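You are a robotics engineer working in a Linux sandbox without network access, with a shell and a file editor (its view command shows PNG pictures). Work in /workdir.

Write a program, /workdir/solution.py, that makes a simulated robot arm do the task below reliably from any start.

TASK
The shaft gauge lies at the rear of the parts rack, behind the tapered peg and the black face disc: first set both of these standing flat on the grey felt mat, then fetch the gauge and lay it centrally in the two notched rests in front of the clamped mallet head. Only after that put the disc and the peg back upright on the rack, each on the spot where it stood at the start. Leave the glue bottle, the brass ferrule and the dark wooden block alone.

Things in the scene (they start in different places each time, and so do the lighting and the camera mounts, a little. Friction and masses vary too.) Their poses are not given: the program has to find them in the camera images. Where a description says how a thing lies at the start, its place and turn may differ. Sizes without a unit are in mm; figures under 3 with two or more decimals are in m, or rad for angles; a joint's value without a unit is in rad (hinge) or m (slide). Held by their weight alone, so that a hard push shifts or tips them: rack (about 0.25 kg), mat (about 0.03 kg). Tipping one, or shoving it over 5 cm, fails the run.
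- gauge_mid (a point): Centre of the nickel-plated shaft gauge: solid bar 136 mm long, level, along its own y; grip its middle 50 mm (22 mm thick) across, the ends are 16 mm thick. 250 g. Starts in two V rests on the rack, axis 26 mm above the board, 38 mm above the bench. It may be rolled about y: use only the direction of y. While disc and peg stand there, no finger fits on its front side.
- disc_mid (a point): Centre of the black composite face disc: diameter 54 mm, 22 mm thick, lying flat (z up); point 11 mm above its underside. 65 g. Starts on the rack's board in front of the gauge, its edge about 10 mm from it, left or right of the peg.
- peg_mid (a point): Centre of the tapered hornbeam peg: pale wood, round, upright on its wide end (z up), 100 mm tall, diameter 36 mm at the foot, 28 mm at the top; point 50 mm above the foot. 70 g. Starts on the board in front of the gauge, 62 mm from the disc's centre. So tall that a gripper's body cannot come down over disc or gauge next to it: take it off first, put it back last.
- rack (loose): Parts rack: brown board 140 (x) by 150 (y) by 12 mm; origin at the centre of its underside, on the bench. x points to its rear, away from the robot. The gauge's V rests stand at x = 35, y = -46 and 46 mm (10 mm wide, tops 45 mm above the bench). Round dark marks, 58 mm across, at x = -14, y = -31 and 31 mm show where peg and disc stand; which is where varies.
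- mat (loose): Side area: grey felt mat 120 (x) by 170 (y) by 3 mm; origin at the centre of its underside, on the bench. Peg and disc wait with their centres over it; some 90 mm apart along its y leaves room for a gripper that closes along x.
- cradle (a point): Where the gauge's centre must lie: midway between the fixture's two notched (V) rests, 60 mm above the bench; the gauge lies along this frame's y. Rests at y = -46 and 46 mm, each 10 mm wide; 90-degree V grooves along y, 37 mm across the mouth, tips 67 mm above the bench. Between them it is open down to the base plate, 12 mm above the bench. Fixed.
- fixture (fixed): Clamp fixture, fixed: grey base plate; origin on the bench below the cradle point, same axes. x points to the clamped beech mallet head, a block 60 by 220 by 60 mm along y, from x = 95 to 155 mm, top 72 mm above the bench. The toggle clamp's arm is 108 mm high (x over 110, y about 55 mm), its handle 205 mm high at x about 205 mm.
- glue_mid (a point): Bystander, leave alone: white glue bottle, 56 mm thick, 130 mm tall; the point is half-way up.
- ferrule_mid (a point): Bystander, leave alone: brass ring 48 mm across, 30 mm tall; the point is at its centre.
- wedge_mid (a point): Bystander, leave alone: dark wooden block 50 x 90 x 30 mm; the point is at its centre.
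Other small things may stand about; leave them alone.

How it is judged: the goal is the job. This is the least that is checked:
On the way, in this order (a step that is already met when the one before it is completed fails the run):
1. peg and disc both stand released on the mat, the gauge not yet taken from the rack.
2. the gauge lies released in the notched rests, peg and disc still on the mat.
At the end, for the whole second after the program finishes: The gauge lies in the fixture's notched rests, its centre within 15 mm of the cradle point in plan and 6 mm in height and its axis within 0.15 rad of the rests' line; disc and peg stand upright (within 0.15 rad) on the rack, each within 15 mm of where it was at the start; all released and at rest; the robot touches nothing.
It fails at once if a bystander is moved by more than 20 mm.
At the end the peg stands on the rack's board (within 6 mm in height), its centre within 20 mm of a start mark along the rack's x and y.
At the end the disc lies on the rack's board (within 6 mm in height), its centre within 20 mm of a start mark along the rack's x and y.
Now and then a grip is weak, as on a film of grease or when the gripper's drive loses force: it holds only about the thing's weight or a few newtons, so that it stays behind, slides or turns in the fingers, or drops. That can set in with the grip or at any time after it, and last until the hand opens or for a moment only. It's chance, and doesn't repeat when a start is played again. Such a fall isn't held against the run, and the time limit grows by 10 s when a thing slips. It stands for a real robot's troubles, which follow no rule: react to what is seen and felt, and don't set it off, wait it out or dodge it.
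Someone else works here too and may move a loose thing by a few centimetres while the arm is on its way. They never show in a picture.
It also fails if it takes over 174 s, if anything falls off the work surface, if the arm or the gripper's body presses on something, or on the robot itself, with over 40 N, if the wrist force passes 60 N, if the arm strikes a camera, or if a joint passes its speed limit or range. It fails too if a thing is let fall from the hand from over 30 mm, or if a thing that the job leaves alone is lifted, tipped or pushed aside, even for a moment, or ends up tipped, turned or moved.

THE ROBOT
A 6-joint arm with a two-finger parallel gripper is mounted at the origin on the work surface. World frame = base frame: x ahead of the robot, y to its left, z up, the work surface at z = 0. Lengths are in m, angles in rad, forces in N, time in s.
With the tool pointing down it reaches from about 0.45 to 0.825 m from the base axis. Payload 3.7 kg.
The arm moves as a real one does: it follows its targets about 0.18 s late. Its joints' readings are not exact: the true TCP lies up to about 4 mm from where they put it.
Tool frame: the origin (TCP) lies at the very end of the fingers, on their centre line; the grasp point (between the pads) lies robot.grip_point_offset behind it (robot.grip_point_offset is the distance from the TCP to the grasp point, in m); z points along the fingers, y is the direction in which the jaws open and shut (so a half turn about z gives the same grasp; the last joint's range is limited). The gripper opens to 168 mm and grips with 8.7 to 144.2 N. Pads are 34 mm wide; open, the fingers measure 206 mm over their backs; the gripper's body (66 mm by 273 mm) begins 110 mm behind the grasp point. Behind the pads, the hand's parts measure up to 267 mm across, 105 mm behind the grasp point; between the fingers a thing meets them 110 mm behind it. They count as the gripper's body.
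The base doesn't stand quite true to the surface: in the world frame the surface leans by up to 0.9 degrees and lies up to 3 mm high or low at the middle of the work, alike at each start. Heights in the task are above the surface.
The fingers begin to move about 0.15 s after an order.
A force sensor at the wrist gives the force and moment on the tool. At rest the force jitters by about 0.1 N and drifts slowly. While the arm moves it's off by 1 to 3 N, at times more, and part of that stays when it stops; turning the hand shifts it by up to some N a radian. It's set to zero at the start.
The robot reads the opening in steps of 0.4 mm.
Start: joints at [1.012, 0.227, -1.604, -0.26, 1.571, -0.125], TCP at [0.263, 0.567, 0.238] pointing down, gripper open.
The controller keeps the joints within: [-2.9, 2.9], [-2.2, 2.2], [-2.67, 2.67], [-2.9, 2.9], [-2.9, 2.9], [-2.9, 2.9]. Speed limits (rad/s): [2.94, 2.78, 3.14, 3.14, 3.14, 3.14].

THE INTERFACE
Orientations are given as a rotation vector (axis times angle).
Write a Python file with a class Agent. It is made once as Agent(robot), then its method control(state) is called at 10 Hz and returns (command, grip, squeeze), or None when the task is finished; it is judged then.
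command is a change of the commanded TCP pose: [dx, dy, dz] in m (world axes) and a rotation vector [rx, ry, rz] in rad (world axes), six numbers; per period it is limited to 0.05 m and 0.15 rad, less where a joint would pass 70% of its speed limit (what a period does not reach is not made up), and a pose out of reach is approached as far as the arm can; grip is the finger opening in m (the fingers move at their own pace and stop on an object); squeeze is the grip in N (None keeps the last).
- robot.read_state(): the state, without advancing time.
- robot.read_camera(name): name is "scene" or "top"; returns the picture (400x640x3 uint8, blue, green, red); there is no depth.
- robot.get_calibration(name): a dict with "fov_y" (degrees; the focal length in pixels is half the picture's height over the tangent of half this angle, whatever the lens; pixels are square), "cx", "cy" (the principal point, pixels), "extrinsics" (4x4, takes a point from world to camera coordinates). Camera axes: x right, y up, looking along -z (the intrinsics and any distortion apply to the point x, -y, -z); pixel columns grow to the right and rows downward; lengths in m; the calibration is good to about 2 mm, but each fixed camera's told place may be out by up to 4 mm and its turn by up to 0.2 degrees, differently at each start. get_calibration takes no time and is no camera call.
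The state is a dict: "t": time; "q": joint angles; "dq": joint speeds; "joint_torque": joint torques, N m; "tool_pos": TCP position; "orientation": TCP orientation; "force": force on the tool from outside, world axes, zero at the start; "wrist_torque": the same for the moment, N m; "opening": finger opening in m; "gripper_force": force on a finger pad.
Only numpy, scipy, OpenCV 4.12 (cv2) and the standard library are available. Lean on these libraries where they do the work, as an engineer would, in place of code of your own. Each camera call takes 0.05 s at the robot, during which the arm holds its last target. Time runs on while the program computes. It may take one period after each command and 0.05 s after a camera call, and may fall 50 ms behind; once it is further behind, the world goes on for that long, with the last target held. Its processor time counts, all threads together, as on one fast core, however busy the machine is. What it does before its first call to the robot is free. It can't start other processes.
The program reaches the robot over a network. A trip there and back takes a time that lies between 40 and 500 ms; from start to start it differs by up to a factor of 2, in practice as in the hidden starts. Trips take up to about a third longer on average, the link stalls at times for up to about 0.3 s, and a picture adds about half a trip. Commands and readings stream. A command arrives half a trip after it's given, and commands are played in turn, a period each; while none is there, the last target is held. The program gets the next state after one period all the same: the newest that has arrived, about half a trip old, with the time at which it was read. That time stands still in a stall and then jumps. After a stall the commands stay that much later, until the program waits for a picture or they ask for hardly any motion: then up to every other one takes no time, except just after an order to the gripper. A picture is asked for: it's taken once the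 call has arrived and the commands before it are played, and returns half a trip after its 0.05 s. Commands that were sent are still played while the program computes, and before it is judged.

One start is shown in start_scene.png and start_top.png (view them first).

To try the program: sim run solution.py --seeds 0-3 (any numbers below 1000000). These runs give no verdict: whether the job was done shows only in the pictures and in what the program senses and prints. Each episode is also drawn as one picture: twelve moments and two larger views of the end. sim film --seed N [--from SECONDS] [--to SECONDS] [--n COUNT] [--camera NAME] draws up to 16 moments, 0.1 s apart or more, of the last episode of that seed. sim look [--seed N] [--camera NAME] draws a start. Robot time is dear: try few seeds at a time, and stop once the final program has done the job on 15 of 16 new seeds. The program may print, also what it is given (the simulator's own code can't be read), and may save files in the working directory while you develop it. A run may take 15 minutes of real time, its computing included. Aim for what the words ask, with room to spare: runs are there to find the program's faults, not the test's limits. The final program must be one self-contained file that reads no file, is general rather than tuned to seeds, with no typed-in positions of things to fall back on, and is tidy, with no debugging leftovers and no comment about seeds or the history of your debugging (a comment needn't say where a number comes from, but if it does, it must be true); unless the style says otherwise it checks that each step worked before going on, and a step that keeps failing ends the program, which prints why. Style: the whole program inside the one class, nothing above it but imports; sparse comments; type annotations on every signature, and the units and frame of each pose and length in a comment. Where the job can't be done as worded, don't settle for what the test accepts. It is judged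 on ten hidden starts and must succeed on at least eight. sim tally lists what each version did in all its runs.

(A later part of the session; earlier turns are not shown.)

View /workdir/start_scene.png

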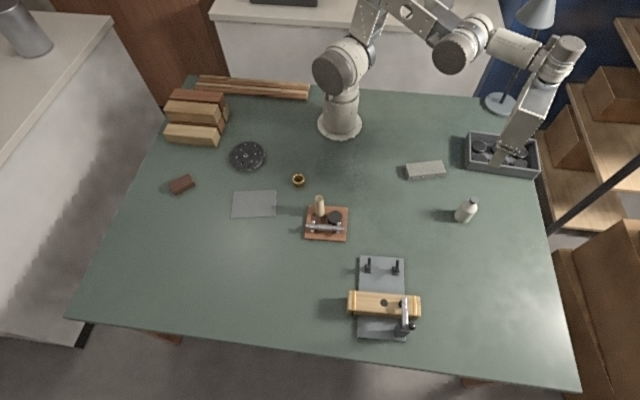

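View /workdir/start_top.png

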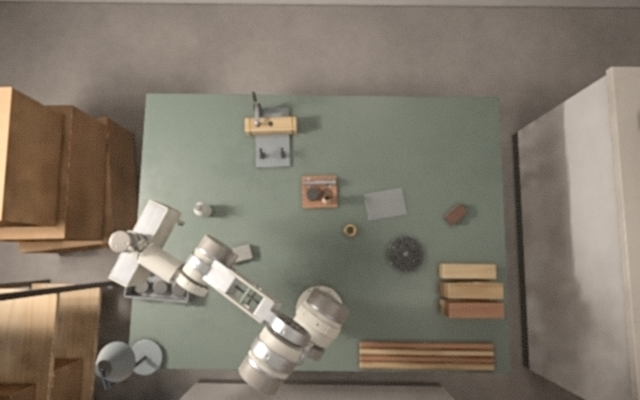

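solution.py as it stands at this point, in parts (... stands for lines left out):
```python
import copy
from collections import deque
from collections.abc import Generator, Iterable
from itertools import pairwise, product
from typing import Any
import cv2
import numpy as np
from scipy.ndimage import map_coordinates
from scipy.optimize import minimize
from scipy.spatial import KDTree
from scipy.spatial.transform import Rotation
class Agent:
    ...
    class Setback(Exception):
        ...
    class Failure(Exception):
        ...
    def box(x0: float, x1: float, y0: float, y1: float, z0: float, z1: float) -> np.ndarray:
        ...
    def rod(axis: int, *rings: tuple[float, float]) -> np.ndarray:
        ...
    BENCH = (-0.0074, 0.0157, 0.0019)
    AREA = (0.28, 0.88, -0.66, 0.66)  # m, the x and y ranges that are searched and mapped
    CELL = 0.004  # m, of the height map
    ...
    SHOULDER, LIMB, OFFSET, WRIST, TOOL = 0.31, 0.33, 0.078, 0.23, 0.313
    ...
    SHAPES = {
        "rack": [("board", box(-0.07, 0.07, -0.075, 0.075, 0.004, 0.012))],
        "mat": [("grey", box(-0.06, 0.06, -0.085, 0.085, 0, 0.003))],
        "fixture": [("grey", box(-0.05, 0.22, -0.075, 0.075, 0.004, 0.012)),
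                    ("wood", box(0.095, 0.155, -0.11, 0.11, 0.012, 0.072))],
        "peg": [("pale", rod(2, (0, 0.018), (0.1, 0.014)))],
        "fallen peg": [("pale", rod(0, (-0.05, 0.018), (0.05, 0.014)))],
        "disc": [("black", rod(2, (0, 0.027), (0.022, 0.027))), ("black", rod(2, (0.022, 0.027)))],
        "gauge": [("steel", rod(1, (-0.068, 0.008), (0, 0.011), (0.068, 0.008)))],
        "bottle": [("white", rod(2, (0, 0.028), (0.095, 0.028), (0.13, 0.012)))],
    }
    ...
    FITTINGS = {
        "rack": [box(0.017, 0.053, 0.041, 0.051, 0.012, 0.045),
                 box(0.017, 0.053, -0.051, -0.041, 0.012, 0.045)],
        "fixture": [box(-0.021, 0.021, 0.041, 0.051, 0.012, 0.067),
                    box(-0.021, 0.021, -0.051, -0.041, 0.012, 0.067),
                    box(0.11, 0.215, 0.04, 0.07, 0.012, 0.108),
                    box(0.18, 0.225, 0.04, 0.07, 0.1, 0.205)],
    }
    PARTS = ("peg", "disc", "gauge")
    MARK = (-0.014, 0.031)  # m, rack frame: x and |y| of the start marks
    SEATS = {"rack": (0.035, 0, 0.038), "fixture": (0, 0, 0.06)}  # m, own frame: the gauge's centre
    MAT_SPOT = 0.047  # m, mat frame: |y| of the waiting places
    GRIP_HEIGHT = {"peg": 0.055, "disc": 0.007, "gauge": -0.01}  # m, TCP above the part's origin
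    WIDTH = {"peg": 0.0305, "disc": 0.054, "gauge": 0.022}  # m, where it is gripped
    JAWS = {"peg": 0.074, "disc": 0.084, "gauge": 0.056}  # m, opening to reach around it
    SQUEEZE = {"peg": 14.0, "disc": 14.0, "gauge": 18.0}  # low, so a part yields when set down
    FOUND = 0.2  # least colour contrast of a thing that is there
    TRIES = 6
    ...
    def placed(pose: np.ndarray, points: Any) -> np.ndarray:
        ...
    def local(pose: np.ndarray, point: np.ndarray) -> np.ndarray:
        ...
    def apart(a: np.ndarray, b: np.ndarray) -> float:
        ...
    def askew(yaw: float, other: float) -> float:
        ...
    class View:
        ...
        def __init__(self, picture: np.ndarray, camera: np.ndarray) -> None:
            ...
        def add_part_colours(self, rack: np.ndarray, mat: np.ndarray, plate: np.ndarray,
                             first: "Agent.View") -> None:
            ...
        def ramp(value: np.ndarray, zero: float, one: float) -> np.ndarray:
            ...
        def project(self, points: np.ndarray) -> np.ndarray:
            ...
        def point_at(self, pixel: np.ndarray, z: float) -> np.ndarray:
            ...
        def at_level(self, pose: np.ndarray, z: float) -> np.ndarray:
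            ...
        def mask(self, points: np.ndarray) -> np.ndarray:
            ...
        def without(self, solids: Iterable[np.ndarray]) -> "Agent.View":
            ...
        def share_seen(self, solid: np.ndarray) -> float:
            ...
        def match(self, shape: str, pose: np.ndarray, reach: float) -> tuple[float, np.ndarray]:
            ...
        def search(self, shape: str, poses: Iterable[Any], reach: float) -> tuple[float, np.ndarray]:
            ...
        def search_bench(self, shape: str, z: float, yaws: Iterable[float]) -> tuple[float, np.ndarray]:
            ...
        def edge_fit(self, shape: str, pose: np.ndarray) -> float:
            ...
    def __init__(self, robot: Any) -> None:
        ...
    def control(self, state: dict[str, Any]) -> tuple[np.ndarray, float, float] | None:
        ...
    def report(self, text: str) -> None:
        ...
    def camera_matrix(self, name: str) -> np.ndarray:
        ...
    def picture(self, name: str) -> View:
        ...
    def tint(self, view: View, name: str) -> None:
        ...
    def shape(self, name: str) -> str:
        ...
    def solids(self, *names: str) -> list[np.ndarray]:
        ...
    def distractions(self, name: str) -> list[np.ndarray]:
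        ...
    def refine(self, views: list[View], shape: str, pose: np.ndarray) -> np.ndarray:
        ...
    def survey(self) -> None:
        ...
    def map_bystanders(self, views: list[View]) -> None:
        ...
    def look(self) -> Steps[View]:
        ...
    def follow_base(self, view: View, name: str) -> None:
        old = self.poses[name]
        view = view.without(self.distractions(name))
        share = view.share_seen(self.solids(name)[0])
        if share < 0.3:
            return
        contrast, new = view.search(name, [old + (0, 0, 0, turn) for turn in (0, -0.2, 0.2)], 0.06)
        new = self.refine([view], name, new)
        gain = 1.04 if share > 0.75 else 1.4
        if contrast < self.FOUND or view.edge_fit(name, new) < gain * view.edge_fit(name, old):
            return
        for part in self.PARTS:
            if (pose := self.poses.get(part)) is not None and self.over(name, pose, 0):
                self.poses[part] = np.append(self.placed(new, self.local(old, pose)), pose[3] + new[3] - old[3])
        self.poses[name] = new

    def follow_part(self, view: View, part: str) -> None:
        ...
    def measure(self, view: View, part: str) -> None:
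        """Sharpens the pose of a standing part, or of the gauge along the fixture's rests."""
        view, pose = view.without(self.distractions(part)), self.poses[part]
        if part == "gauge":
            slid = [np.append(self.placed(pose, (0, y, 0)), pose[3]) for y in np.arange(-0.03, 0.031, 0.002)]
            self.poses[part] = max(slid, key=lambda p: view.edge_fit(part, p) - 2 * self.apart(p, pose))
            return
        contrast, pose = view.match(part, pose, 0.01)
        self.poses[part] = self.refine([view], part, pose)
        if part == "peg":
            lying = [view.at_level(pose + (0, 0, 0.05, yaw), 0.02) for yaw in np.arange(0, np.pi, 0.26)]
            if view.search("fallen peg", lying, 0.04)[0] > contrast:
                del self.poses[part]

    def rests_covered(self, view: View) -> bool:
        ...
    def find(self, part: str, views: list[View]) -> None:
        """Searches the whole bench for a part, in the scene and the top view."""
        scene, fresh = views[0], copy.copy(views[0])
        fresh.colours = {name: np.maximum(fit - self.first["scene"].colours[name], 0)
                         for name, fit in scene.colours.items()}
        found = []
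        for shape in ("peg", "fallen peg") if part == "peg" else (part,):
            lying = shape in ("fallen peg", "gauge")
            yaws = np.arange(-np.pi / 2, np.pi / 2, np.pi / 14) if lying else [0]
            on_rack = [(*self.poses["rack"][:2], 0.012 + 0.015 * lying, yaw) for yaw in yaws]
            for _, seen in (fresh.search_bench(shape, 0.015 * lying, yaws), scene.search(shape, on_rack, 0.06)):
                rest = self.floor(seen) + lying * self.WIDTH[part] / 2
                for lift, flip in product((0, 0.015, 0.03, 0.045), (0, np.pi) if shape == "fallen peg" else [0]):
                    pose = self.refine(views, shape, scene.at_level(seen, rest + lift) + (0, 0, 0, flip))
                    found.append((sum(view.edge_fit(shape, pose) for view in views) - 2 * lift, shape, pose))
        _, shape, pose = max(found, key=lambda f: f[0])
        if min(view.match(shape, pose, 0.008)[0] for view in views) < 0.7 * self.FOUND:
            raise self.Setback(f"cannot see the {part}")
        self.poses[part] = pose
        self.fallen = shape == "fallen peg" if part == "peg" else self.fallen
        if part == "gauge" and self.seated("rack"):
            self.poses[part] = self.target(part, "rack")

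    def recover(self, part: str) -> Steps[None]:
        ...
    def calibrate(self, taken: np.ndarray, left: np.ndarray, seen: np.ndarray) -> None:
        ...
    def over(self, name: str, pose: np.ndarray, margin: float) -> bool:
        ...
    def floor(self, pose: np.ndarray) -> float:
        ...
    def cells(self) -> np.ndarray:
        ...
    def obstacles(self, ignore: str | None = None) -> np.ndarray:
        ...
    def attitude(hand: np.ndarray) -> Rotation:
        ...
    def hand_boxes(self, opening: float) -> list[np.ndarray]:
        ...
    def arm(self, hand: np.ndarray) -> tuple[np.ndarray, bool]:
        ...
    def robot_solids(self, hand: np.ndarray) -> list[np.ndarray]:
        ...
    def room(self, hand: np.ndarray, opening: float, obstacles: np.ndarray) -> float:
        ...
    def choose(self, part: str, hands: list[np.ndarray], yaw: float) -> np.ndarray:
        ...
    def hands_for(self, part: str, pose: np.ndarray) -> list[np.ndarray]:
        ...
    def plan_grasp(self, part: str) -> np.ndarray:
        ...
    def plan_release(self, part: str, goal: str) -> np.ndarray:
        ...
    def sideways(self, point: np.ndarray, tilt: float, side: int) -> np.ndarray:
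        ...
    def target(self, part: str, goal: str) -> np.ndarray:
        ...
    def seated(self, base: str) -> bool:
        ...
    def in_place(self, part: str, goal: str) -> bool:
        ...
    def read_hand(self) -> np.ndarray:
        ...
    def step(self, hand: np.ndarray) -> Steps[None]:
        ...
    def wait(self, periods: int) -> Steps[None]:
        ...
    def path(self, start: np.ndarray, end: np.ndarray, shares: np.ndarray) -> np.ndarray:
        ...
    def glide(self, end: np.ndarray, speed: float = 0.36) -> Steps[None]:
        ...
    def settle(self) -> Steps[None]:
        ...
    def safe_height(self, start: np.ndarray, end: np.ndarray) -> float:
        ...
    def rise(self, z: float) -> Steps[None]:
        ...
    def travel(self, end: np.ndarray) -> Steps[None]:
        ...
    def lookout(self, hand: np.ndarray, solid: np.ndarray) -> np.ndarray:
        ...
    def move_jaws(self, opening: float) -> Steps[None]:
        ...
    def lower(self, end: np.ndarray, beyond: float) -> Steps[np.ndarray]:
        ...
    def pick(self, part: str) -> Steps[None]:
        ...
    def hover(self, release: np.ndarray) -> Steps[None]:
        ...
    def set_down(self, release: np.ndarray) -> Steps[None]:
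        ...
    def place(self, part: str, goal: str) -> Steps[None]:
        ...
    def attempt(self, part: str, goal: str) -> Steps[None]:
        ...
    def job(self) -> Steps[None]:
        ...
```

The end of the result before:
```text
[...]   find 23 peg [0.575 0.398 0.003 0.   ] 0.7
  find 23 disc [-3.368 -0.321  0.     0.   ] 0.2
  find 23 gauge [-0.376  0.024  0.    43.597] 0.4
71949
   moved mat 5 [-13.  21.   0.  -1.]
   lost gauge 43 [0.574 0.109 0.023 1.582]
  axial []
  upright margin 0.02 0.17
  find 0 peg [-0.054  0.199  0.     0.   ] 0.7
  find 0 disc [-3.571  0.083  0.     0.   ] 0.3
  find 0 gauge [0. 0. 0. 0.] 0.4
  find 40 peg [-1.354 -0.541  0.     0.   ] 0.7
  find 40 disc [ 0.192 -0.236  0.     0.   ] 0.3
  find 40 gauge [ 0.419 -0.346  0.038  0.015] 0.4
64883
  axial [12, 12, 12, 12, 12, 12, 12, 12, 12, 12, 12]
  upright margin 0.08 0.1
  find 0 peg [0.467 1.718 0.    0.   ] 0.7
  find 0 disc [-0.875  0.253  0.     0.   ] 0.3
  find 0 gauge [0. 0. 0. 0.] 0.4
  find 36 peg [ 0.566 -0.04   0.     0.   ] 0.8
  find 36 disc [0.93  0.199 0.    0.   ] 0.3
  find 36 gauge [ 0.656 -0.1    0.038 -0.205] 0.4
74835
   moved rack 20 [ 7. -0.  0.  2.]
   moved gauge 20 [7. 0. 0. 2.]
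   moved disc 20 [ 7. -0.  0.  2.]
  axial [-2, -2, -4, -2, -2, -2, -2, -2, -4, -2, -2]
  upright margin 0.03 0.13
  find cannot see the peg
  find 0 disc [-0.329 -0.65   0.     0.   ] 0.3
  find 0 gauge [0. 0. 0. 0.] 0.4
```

```bash
cd /workdir; python3 - <<'E'
exec(open('ed.py').read())
rep('''        view = view.without(self.distractions(name))
        share = view.share_seen(self.solids(name)[0])
        if share < 0.3:
            return
''','''        solid = self.solids(name)[0]
        gain = 1.04 if view.share_seen(solid) > 0.995 else 1.4
        view = view.without(self.distractions(name))
        if view.share_seen(solid) < 0.3:
            return
''')
rep('''        gain = 1.04 if share > 0.75 else 1.4
''','')
rep('lying, 0.04)[0] > contrast:','lying, 0.04)[0] > contrast + 0.04:')
rep('if min(view.match(shape, pose, 0.008)[0] for view in views) < 0.7 * self.FOUND:','if np.mean([view.match(shape, pose, 0.008)[0] for view in views]) < self.FOUND:')
save()
E
python3 mkdbg.py dbg.py; sim run dbg.py --seeds 0-4; sim run dbg.py --seeds 8-10
```

```text
seed 0: stopped at 55.14 s: the force at the wrist passed 60 N (55.14 s, 1.69 s of it while the program computed)
  peaks (forces smoothed over 0.04 s; joint_speed as a share of its limit): {'wrist_N': 67.41, 'joint_speed': 0.29}
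  printed:
    key 60024
       {'fixture': [0.462, 0.349, 0.0, -0.118], 'rack': [0.568, 0.119, 0.0, -0.218], 'mat': [0.531, -0.318, 0.0, 0.11], 'bottle': [0.431, 0.585, 0.0, 0.0]} {'peg': [-27.0, -30.6], 'disc': [-10.5, 31.7]} [ 4.8061  0.4386 -7.4   ]
    0.0 s: taking the peg to the mat
       touch [-1.2  0.3  4. ] dz -0.0 width 30.3
       miss [-0.5 -1.1] yaws 0.04 -1.53 origin [5.3 0.9]
    19.9 s: taking the disc to the mat
       touch [-0.6  0.5  4.1] dz 0.1 width 53.5
       miss [ 2.5 -0.7] yaws -0.09 0.04 origin [5.2 1.2]
    36.8 s: taking the gauge to the fixture
       touch [ 2.  -0.3  4.8] dz 0.2 width 21.7
       axial 6
    51.4 s: taking the disc to the rack
seed 1: ran (86.73 s, 1.82 s of it while the program computed)
  peaks (forces smoothed over 0.04 s; joint_speed as a share of its limit): {'wrist_N': 13.17, 'joint_speed': 0.54}
  printed:
    key 27987
       {'fixture': [0.503, 0.312, 0.0, 0.017], 'rack': [0.563, -0.303, 0.0, 0.225], 'mat': [0.519, 0.068, 0.0, -0.043], 'bottle': [0.428, 0.555, 0.0, 0.0]} {'peg': [-16.5, 29.5], 'disc': [-12.2, -31.2]} [-1.4562  3.0546 -7.4   ]
    0.0 s: taking the peg to the mat
       touch [-1.1 -0.1  4.4] dz -0.1 width 30.3
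       miss [4.3 5.5] yaws -0.04 -1.61 origin [-5.1  1.6]
    21.6 s: taking the disc to the mat
       touch [-0.8  0.5  3.2] dz 0.2 width 53.5
       miss [-3.9  2.2] yaws 0.36 -0.04 origin [-4.3 -0.5]
    37.9 s: taking the gauge to the fixture
       touch [ 2.2 -0.1  3.8] dz 1.8 width 21.7
       axial 0
    52.9 s: taking the disc to the rack
       touch [-1.   0.8  5.7] dz 0.2 width 53.5
       miss [1.4 2.1] yaws -0.04 -0.04 origin [-4.1 -1.5]
    70.1 s: taking the peg to the rack
       touch [-0.5  0.5  4. ] dz 0.0 width 30.3
       miss [-1.  -0.2] yaws -0.04 -0.04 origin [-4.1 -1.4]
    85.1 s: done
    cpu 5.3
     final gauge [0. 0. 0.]
     final disc [1.4 2.1 0. ]
     final peg [-1.  -0.2  0. ]
seed 2: ran (93.82 s, 1.94 s of it while the program computed)
  peaks (forces smoothed over 0.04 s; joint_speed as a share of its limit): {'wrist_N': 15.64, 'joint_speed': 0.62}; upsets: ['mat was moved 19 mm at 12.2 s']
  printed:
    key 79402
       {'fixture': [0.533, -0.104, 0.0, -0.082], 'rack': [0.453, 0.332, 0.0, 0.021], 'mat': [0.532, -0.304, 0.0, -0.22], 'bottle': [0.422, 0.544, 0.0, 0.0]} {'peg': [-10.8, 31.5], 'disc': [-3.7, -31.9]} [ 3.585  -1.8272 -7.4   ]
    0.0 s: taking the peg to the mat
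       touch [-1.1  1.1  4.7] dz -0.0 width 30.3
       21.0 moved mat [15.7 -9.   0.  -1.8] hand [ 0.51 -0.28  0.13 -1.55  0.  ]
       21.0 moved peg [ 7.2 10.7  0.  -1.8] hand [ 0.51 -0.28  0.13 -1.55  0.  ]
       miss [ 7.2 10.7] yaws 0.02 -1.55 origin [-2.9 -5.2]
    21.0 s: taking the disc to the mat
       touch [-0.6  0.1  3. ] dz 0.2 width 53.5
       miss [-3.5  0.5] yaws 0.02 0.02 origin [-2.8 -5.5]
    39.0 s: taking the gauge to the fixture
       touch [ 2.2 -0.6  4. ] dz 0.4 width 21.7
       56.6 moved rack [-4.  -1.4  0.   2.3] hand [ 0.46 -0.13  0.13 -1.65  0.  ]
       axial -2
    56.6 s: taking the disc to the rack
       touch [-0.9 -0.3  6.2] dz 0.7 width 53.5
       miss [-2.1 -0.2] yaws 0.02 -0.11 origin [-2.8 -5.4]
    74.6 s: taking the peg to the rack
       touch [-1.1 -0.7  5.7] dz -0.0 width 30.3
       miss [-1.6  2.4] yaws 0.02 0.02 origin [-2.5 -6.6]
    92.2 s: done
    cpu 5.3
     final gauge [-0.2 -2.   0. ]
     final disc [-2.1 -0.2  0. ]
     final peg [-1.6  2.4  0. ]
seed 3: ran (86.03 s, 1.74 s of it while the program computed)
  peaks (forces smoothed over 0.04 s; joint_speed as a share of its limit): {'wrist_N': 19.4, 'joint_speed': 0.56}; upsets: ['mat was moved 25 mm at 3.5 s']
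  printed:
    key 71949
       {'fixture': [0.555, 0.174, 0.0, 0.007], 'rack': [0.384, -0.347, 0.0, 0.017], 'mat': [0.612, -0.051, 0.0, -0.171], 'bottle': [0.373, 0.465, 0.0, 0.0]} {'peg': [-16.4, -31.1], 'disc': [-11.4, 33.9]} [ 0.7381 -1.3556 -7.4   ]
    0.0 s: taking the peg to the mat
       4.7 moved mat [-12.9  20.9   0.   -1.4] hand [ 0.37 -0.38  0.15  0.02  0.  ]
       touch [-2.8  0.2  6.3] dz -0.1 width 30.3
       miss [4.3 3.7] yaws 0.02 -1.55 origin [-2.8 -1.5]
    23.1 s: taking the disc to the mat
       touch [-1.3  0.6  4.3] dz 0.4 width 53.5
       miss [-0.3 -3.5] yaws 0.02 0.02 origin [-3.6  0.6]
    38.5 s: taking the gauge to the fixture
       touch [2.3 0.2 3.2] dz 1.6 width 21.7
       axial 2
    53.4 s: taking the disc to the rack
       touch [-0.9  1.4  7.8] dz 0.3 width 53.5
       miss [ 0.4 -2.2] yaws 0.02 0.02 origin [-3.8  1.7]
    69.3 s: taking the peg to the rack
       touch [-0.6  0.8  5.9] dz 0.2 width 30.3
       miss [ 0.6 -2.1] yaws 0.02 0.02 origin [-4.   2.7]
    84.3 s: done
    cpu 5.1
     final gauge [-0.  2.  0.]
     final disc [ 0.4 -2.2  0. ]
     final peg [ 0.6 -2.1  0. ]
seed 4: ran (103.58 s, 2.18 s of it while the program computed)
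  peaks (forces smoothed over 0.04 s; joint_speed as a share of its limit): {'wrist_N': 14.09, 'joint_speed': 0.38}
  printed:
    key 33601
       {'fixture': [0.477, 0.115, 0.0, -0.008], 'rack': [0.521, 0.341, 0.0, -0.475], 'mat': [0.47, -0.315, 0.0, -0.162], 'bottle': [0.436, 0.536, 0.0, 0.0]} {'peg': [-11.3, -29.2], 'disc': [-9.0, 30.7]} [ 1.3069 -1.3233 -7.4   ]
    0.0 s: taking the peg to the mat
       touch [-0.8  1.1  6. ] dz 0.1 width 30.3
       miss [-0.7 -2.5] yaws 0.05 -1.52 origin [ 2.2 -0.1]
    20.3 s: taking the disc to the mat
       touch [-0.6  0.5  4.3] dz 0.5 width 53.5
       miss [ 4.6 -0.4] yaws -0.61 -0.08 origin [ 2.  -1.1]
    43.1 s: taking the gauge to the fixture
       touch [2.7 0.4 4.5] dz 1.1 width 21.7
       axial 2
    61.2 s: taking the disc to the rack
       touch [-1.4 -0.9  4.8] dz 0.5 width 53.5
       miss [-2.7  1.5] yaws -0.09 -0.09 origin [ 2.1 -1.7]
    81.0 s: taking the peg to the rack
       touch [-0.7 -0.   5.3] dz 0.0 width 30.3
       miss [0.6 2.2] yaws 0.05 0.05 origin [ 2.4 -2.7]
    101.9 s: done
    cpu 5.3
     final gauge [0. 2. 0.]
     final disc [-2.7  1.5  0. ]
     final peg [0.6 2.2 0. ]
seed 0 drawn, picture: /workdir/pics/film_27_0.png
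seed 1 drawn, picture: /workdir/pics/film_27_1.png
seed 2 drawn, picture: /workdir/pics/film_27_2.png
seed 3 drawn, picture: /workdir/pics/film_27_3.png
seed 4 drawn, picture: /workdir/pics/film_27_4.png
5 run
seed 8: ran (81.56 s, 1.97 s of it while the program computed)
  peaks (forces smoothed over 0.04 s; joint_speed as a share of its limit): {'wrist_N': 15.77, 'joint_speed': 0.59}; upsets: ['mat was moved 16 mm at 9.6 s']
  printed:
    key 71620
       {'fixture': [0.579, -0.296, 0.0, -0.058], 'rack': [0.512, 0.318, 0.0, 0.329], 'mat': [0.48, -0.055, 0.0, -0.065], 'bottle': [0.452, 0.538, 0.0, 0.0]} {'peg': [-14.2, 36.1], 'disc': [-7.4, -32.6]} [-0.4946 -0.1356 -7.4   ]
    0.0 s: taking the peg to the mat
       10.2 moved mat [ 9.  13.1  0.   5.8] hand [ 0.44 -0.02  0.15 -1.5   0.  ]
       touch [-1.3  0.9  6. ] dz 0.2 width 30.3
       miss [6.  9.1] yaws 0.07 -1.5 origin [-6.1 -2.9]
    17.9 s: taking the disc to the mat
       touch [-1.3  0.4  6. ] dz 0.5 width 53.5
       miss [ 0.2 -5.6] yaws 0.46 0.07 origin [-7.3  0.1]
    33.7 s: taking the gauge to the fixture
       touch [ 2.6 -0.2  4.5] dz 1.6 width 21.7
       axial 0
    49.7 s: taking the disc to the rack
       touch [-1.1 -0.6  5.1] dz 0.2 width 53.5
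       miss [-1.2  0.2] yaws -0.06 -0.06 origin [-7.2  0.1]
    65.8 s: taking the peg to the rack
       touch [-0.6 -0.5  3.8] dz 0.0 width 30.3
       miss [2.2 0.5] yaws -0.06 -0.06 origin [-7.2 -0.2]
    79.9 s: done
    cpu 5.1
     final gauge [0. 0. 0.]
     final disc [-1.2  0.2  0. ]
     final peg [2.2 0.5 0. ]
seed 9: ran (79.36 s, 2.07 s of it while the program computed)
  peaks (forces smoothed over 0.04 s; joint_speed as a share of its limit): {'wrist_N': 14.37, 'joint_speed': 0.61}; upsets: ['mat was moved 22 mm at 11.4 s']
  printed:
    key 54755
       {'fixture': [0.569, 0.217, 0.0, -0.104], 'rack': [0.453, 0.001, 0.0, 0.19], 'mat': [0.492, -0.329, 0.0, 0.205], 'bottle': [0.431, 0.603, 0.0, 0.0]} {'peg': [-15.8, -28.2], 'disc': [-10.3, 30.4]} [ 3.4936 -0.9682 -7.4   ]
    0.0 s: taking the peg to the mat
       12.1 moved mat [-18.8 -10.7   0.    1.7] hand [ 0.45 -0.31  0.15 -1.51  0.  ]
       touch [-1.5  0.6  6.8] dz 0.0 width 30.3
       miss [3.1 5.9] yaws 0.06 -1.51 origin [ 0.5 -3.2]
    19.6 s: taking the disc to the mat
       touch [-1.2  0.9  4.1] dz 0.1 width 53.5
       miss [-0.4 -0.7] yaws 0.06 0.06 origin [ 0.3 -2.8]
    34.7 s: taking the gauge to the fixture
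       touch [ 1.6 -0.7  3.2] dz 0.6 width 21.7
       axial 6
    48.2 s: taking the disc to the rack
       touch [-0.6  0.4  3.6] dz 0.6 width 53.5
       miss [0.5 0.3] yaws 0.06 0.06 origin [ 0.4 -2.9]
    63.8 s: taking the peg to the rack
       touch [-1.2  1.   6.2] dz -0.1 width 30.3
       miss [2.9 0.7] yaws 0.06 0.06 origin [ 0.4 -3.2]
    77.8 s: done
    cpu 5.1
     final gauge [0.6 6.  0. ]
     final disc [0.5 0.3 0. ]
     final peg [2.9 0.7 0. ]
seed 10: ran (98.04 s, 2.53 s of it while the program computed)
  peaks (forces smoothed over 0.04 s; joint_speed as a share of its limit): {'wrist_N': 17.99, 'joint_speed': 0.44}
  printed:
    key 57939
       {'fixture': [0.463, 0.301, 0.0, -0.035], 'rack': [0.434, -0.073, 0.0, -0.161], 'mat': [0.533, -0.377, 0.0, 0.168], 'bottle': [0.369, 0.414, 0.0, 0.0]} {'peg': [-15.0, 29.8], 'disc': [-8.3, -30.4]} [-0.1458 -0.9931 -7.4   ]
    0.0 s: taking the peg to the mat
       touch [-0.8  0.4  3.2] dz -0.1 width 30.3
       miss [3.1 1.8] yaws -0.03 -1.6 origin [-2.5 -0.5]
    19.9 s: taking the disc to the mat
       touch [-1.5  1.3  6.2] dz 0.1 width 53.5
       miss [1.  4.2] yaws -0.03 -0.42 origin [-2.4 -3. ]
    35.8 s: taking the gauge to the fixture
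    41.9 s: the gauge slipped from the fingers
    42.8 s: looking for the gauge
    47.7 s: found the gauge at [ 0.468 -0.079  0.038 -0.161]
    47.7 s: taking the gauge to the fixture
       touch [-3.8 -0.2  4.7] dz 0.6 width 21.7
       axial 6
    64.8 s: taking the disc to the rack
       touch [-1.4  0.8  5. ] dz 0.7 width 53.5
       miss [-0.4  0.3] yaws -0.03 -0.03 origin [-2.3 -3.2]
    81.8 s: taking the peg to the rack
       touch [-0.1  0.9  3.2] dz 0.2 width 30.3
       miss [0.8 1.6] yaws -0.03 -0.03 origin [-2.2 -4. ]
    96.4 s: done
    cpu 5.8
     final gauge [0.2 6.  0. ]
     final disc [-0.4  0.3  0. ]
     final peg [0.8 1.6 0. ]
seed 8 drawn, picture: /workdir/pics/film_30_8.png
seed 9 drawn, picture: /workdir/pics/film_30_9.png
seed 10 drawn, picture: /workdir/pics/film_30_10.png
3 run
```

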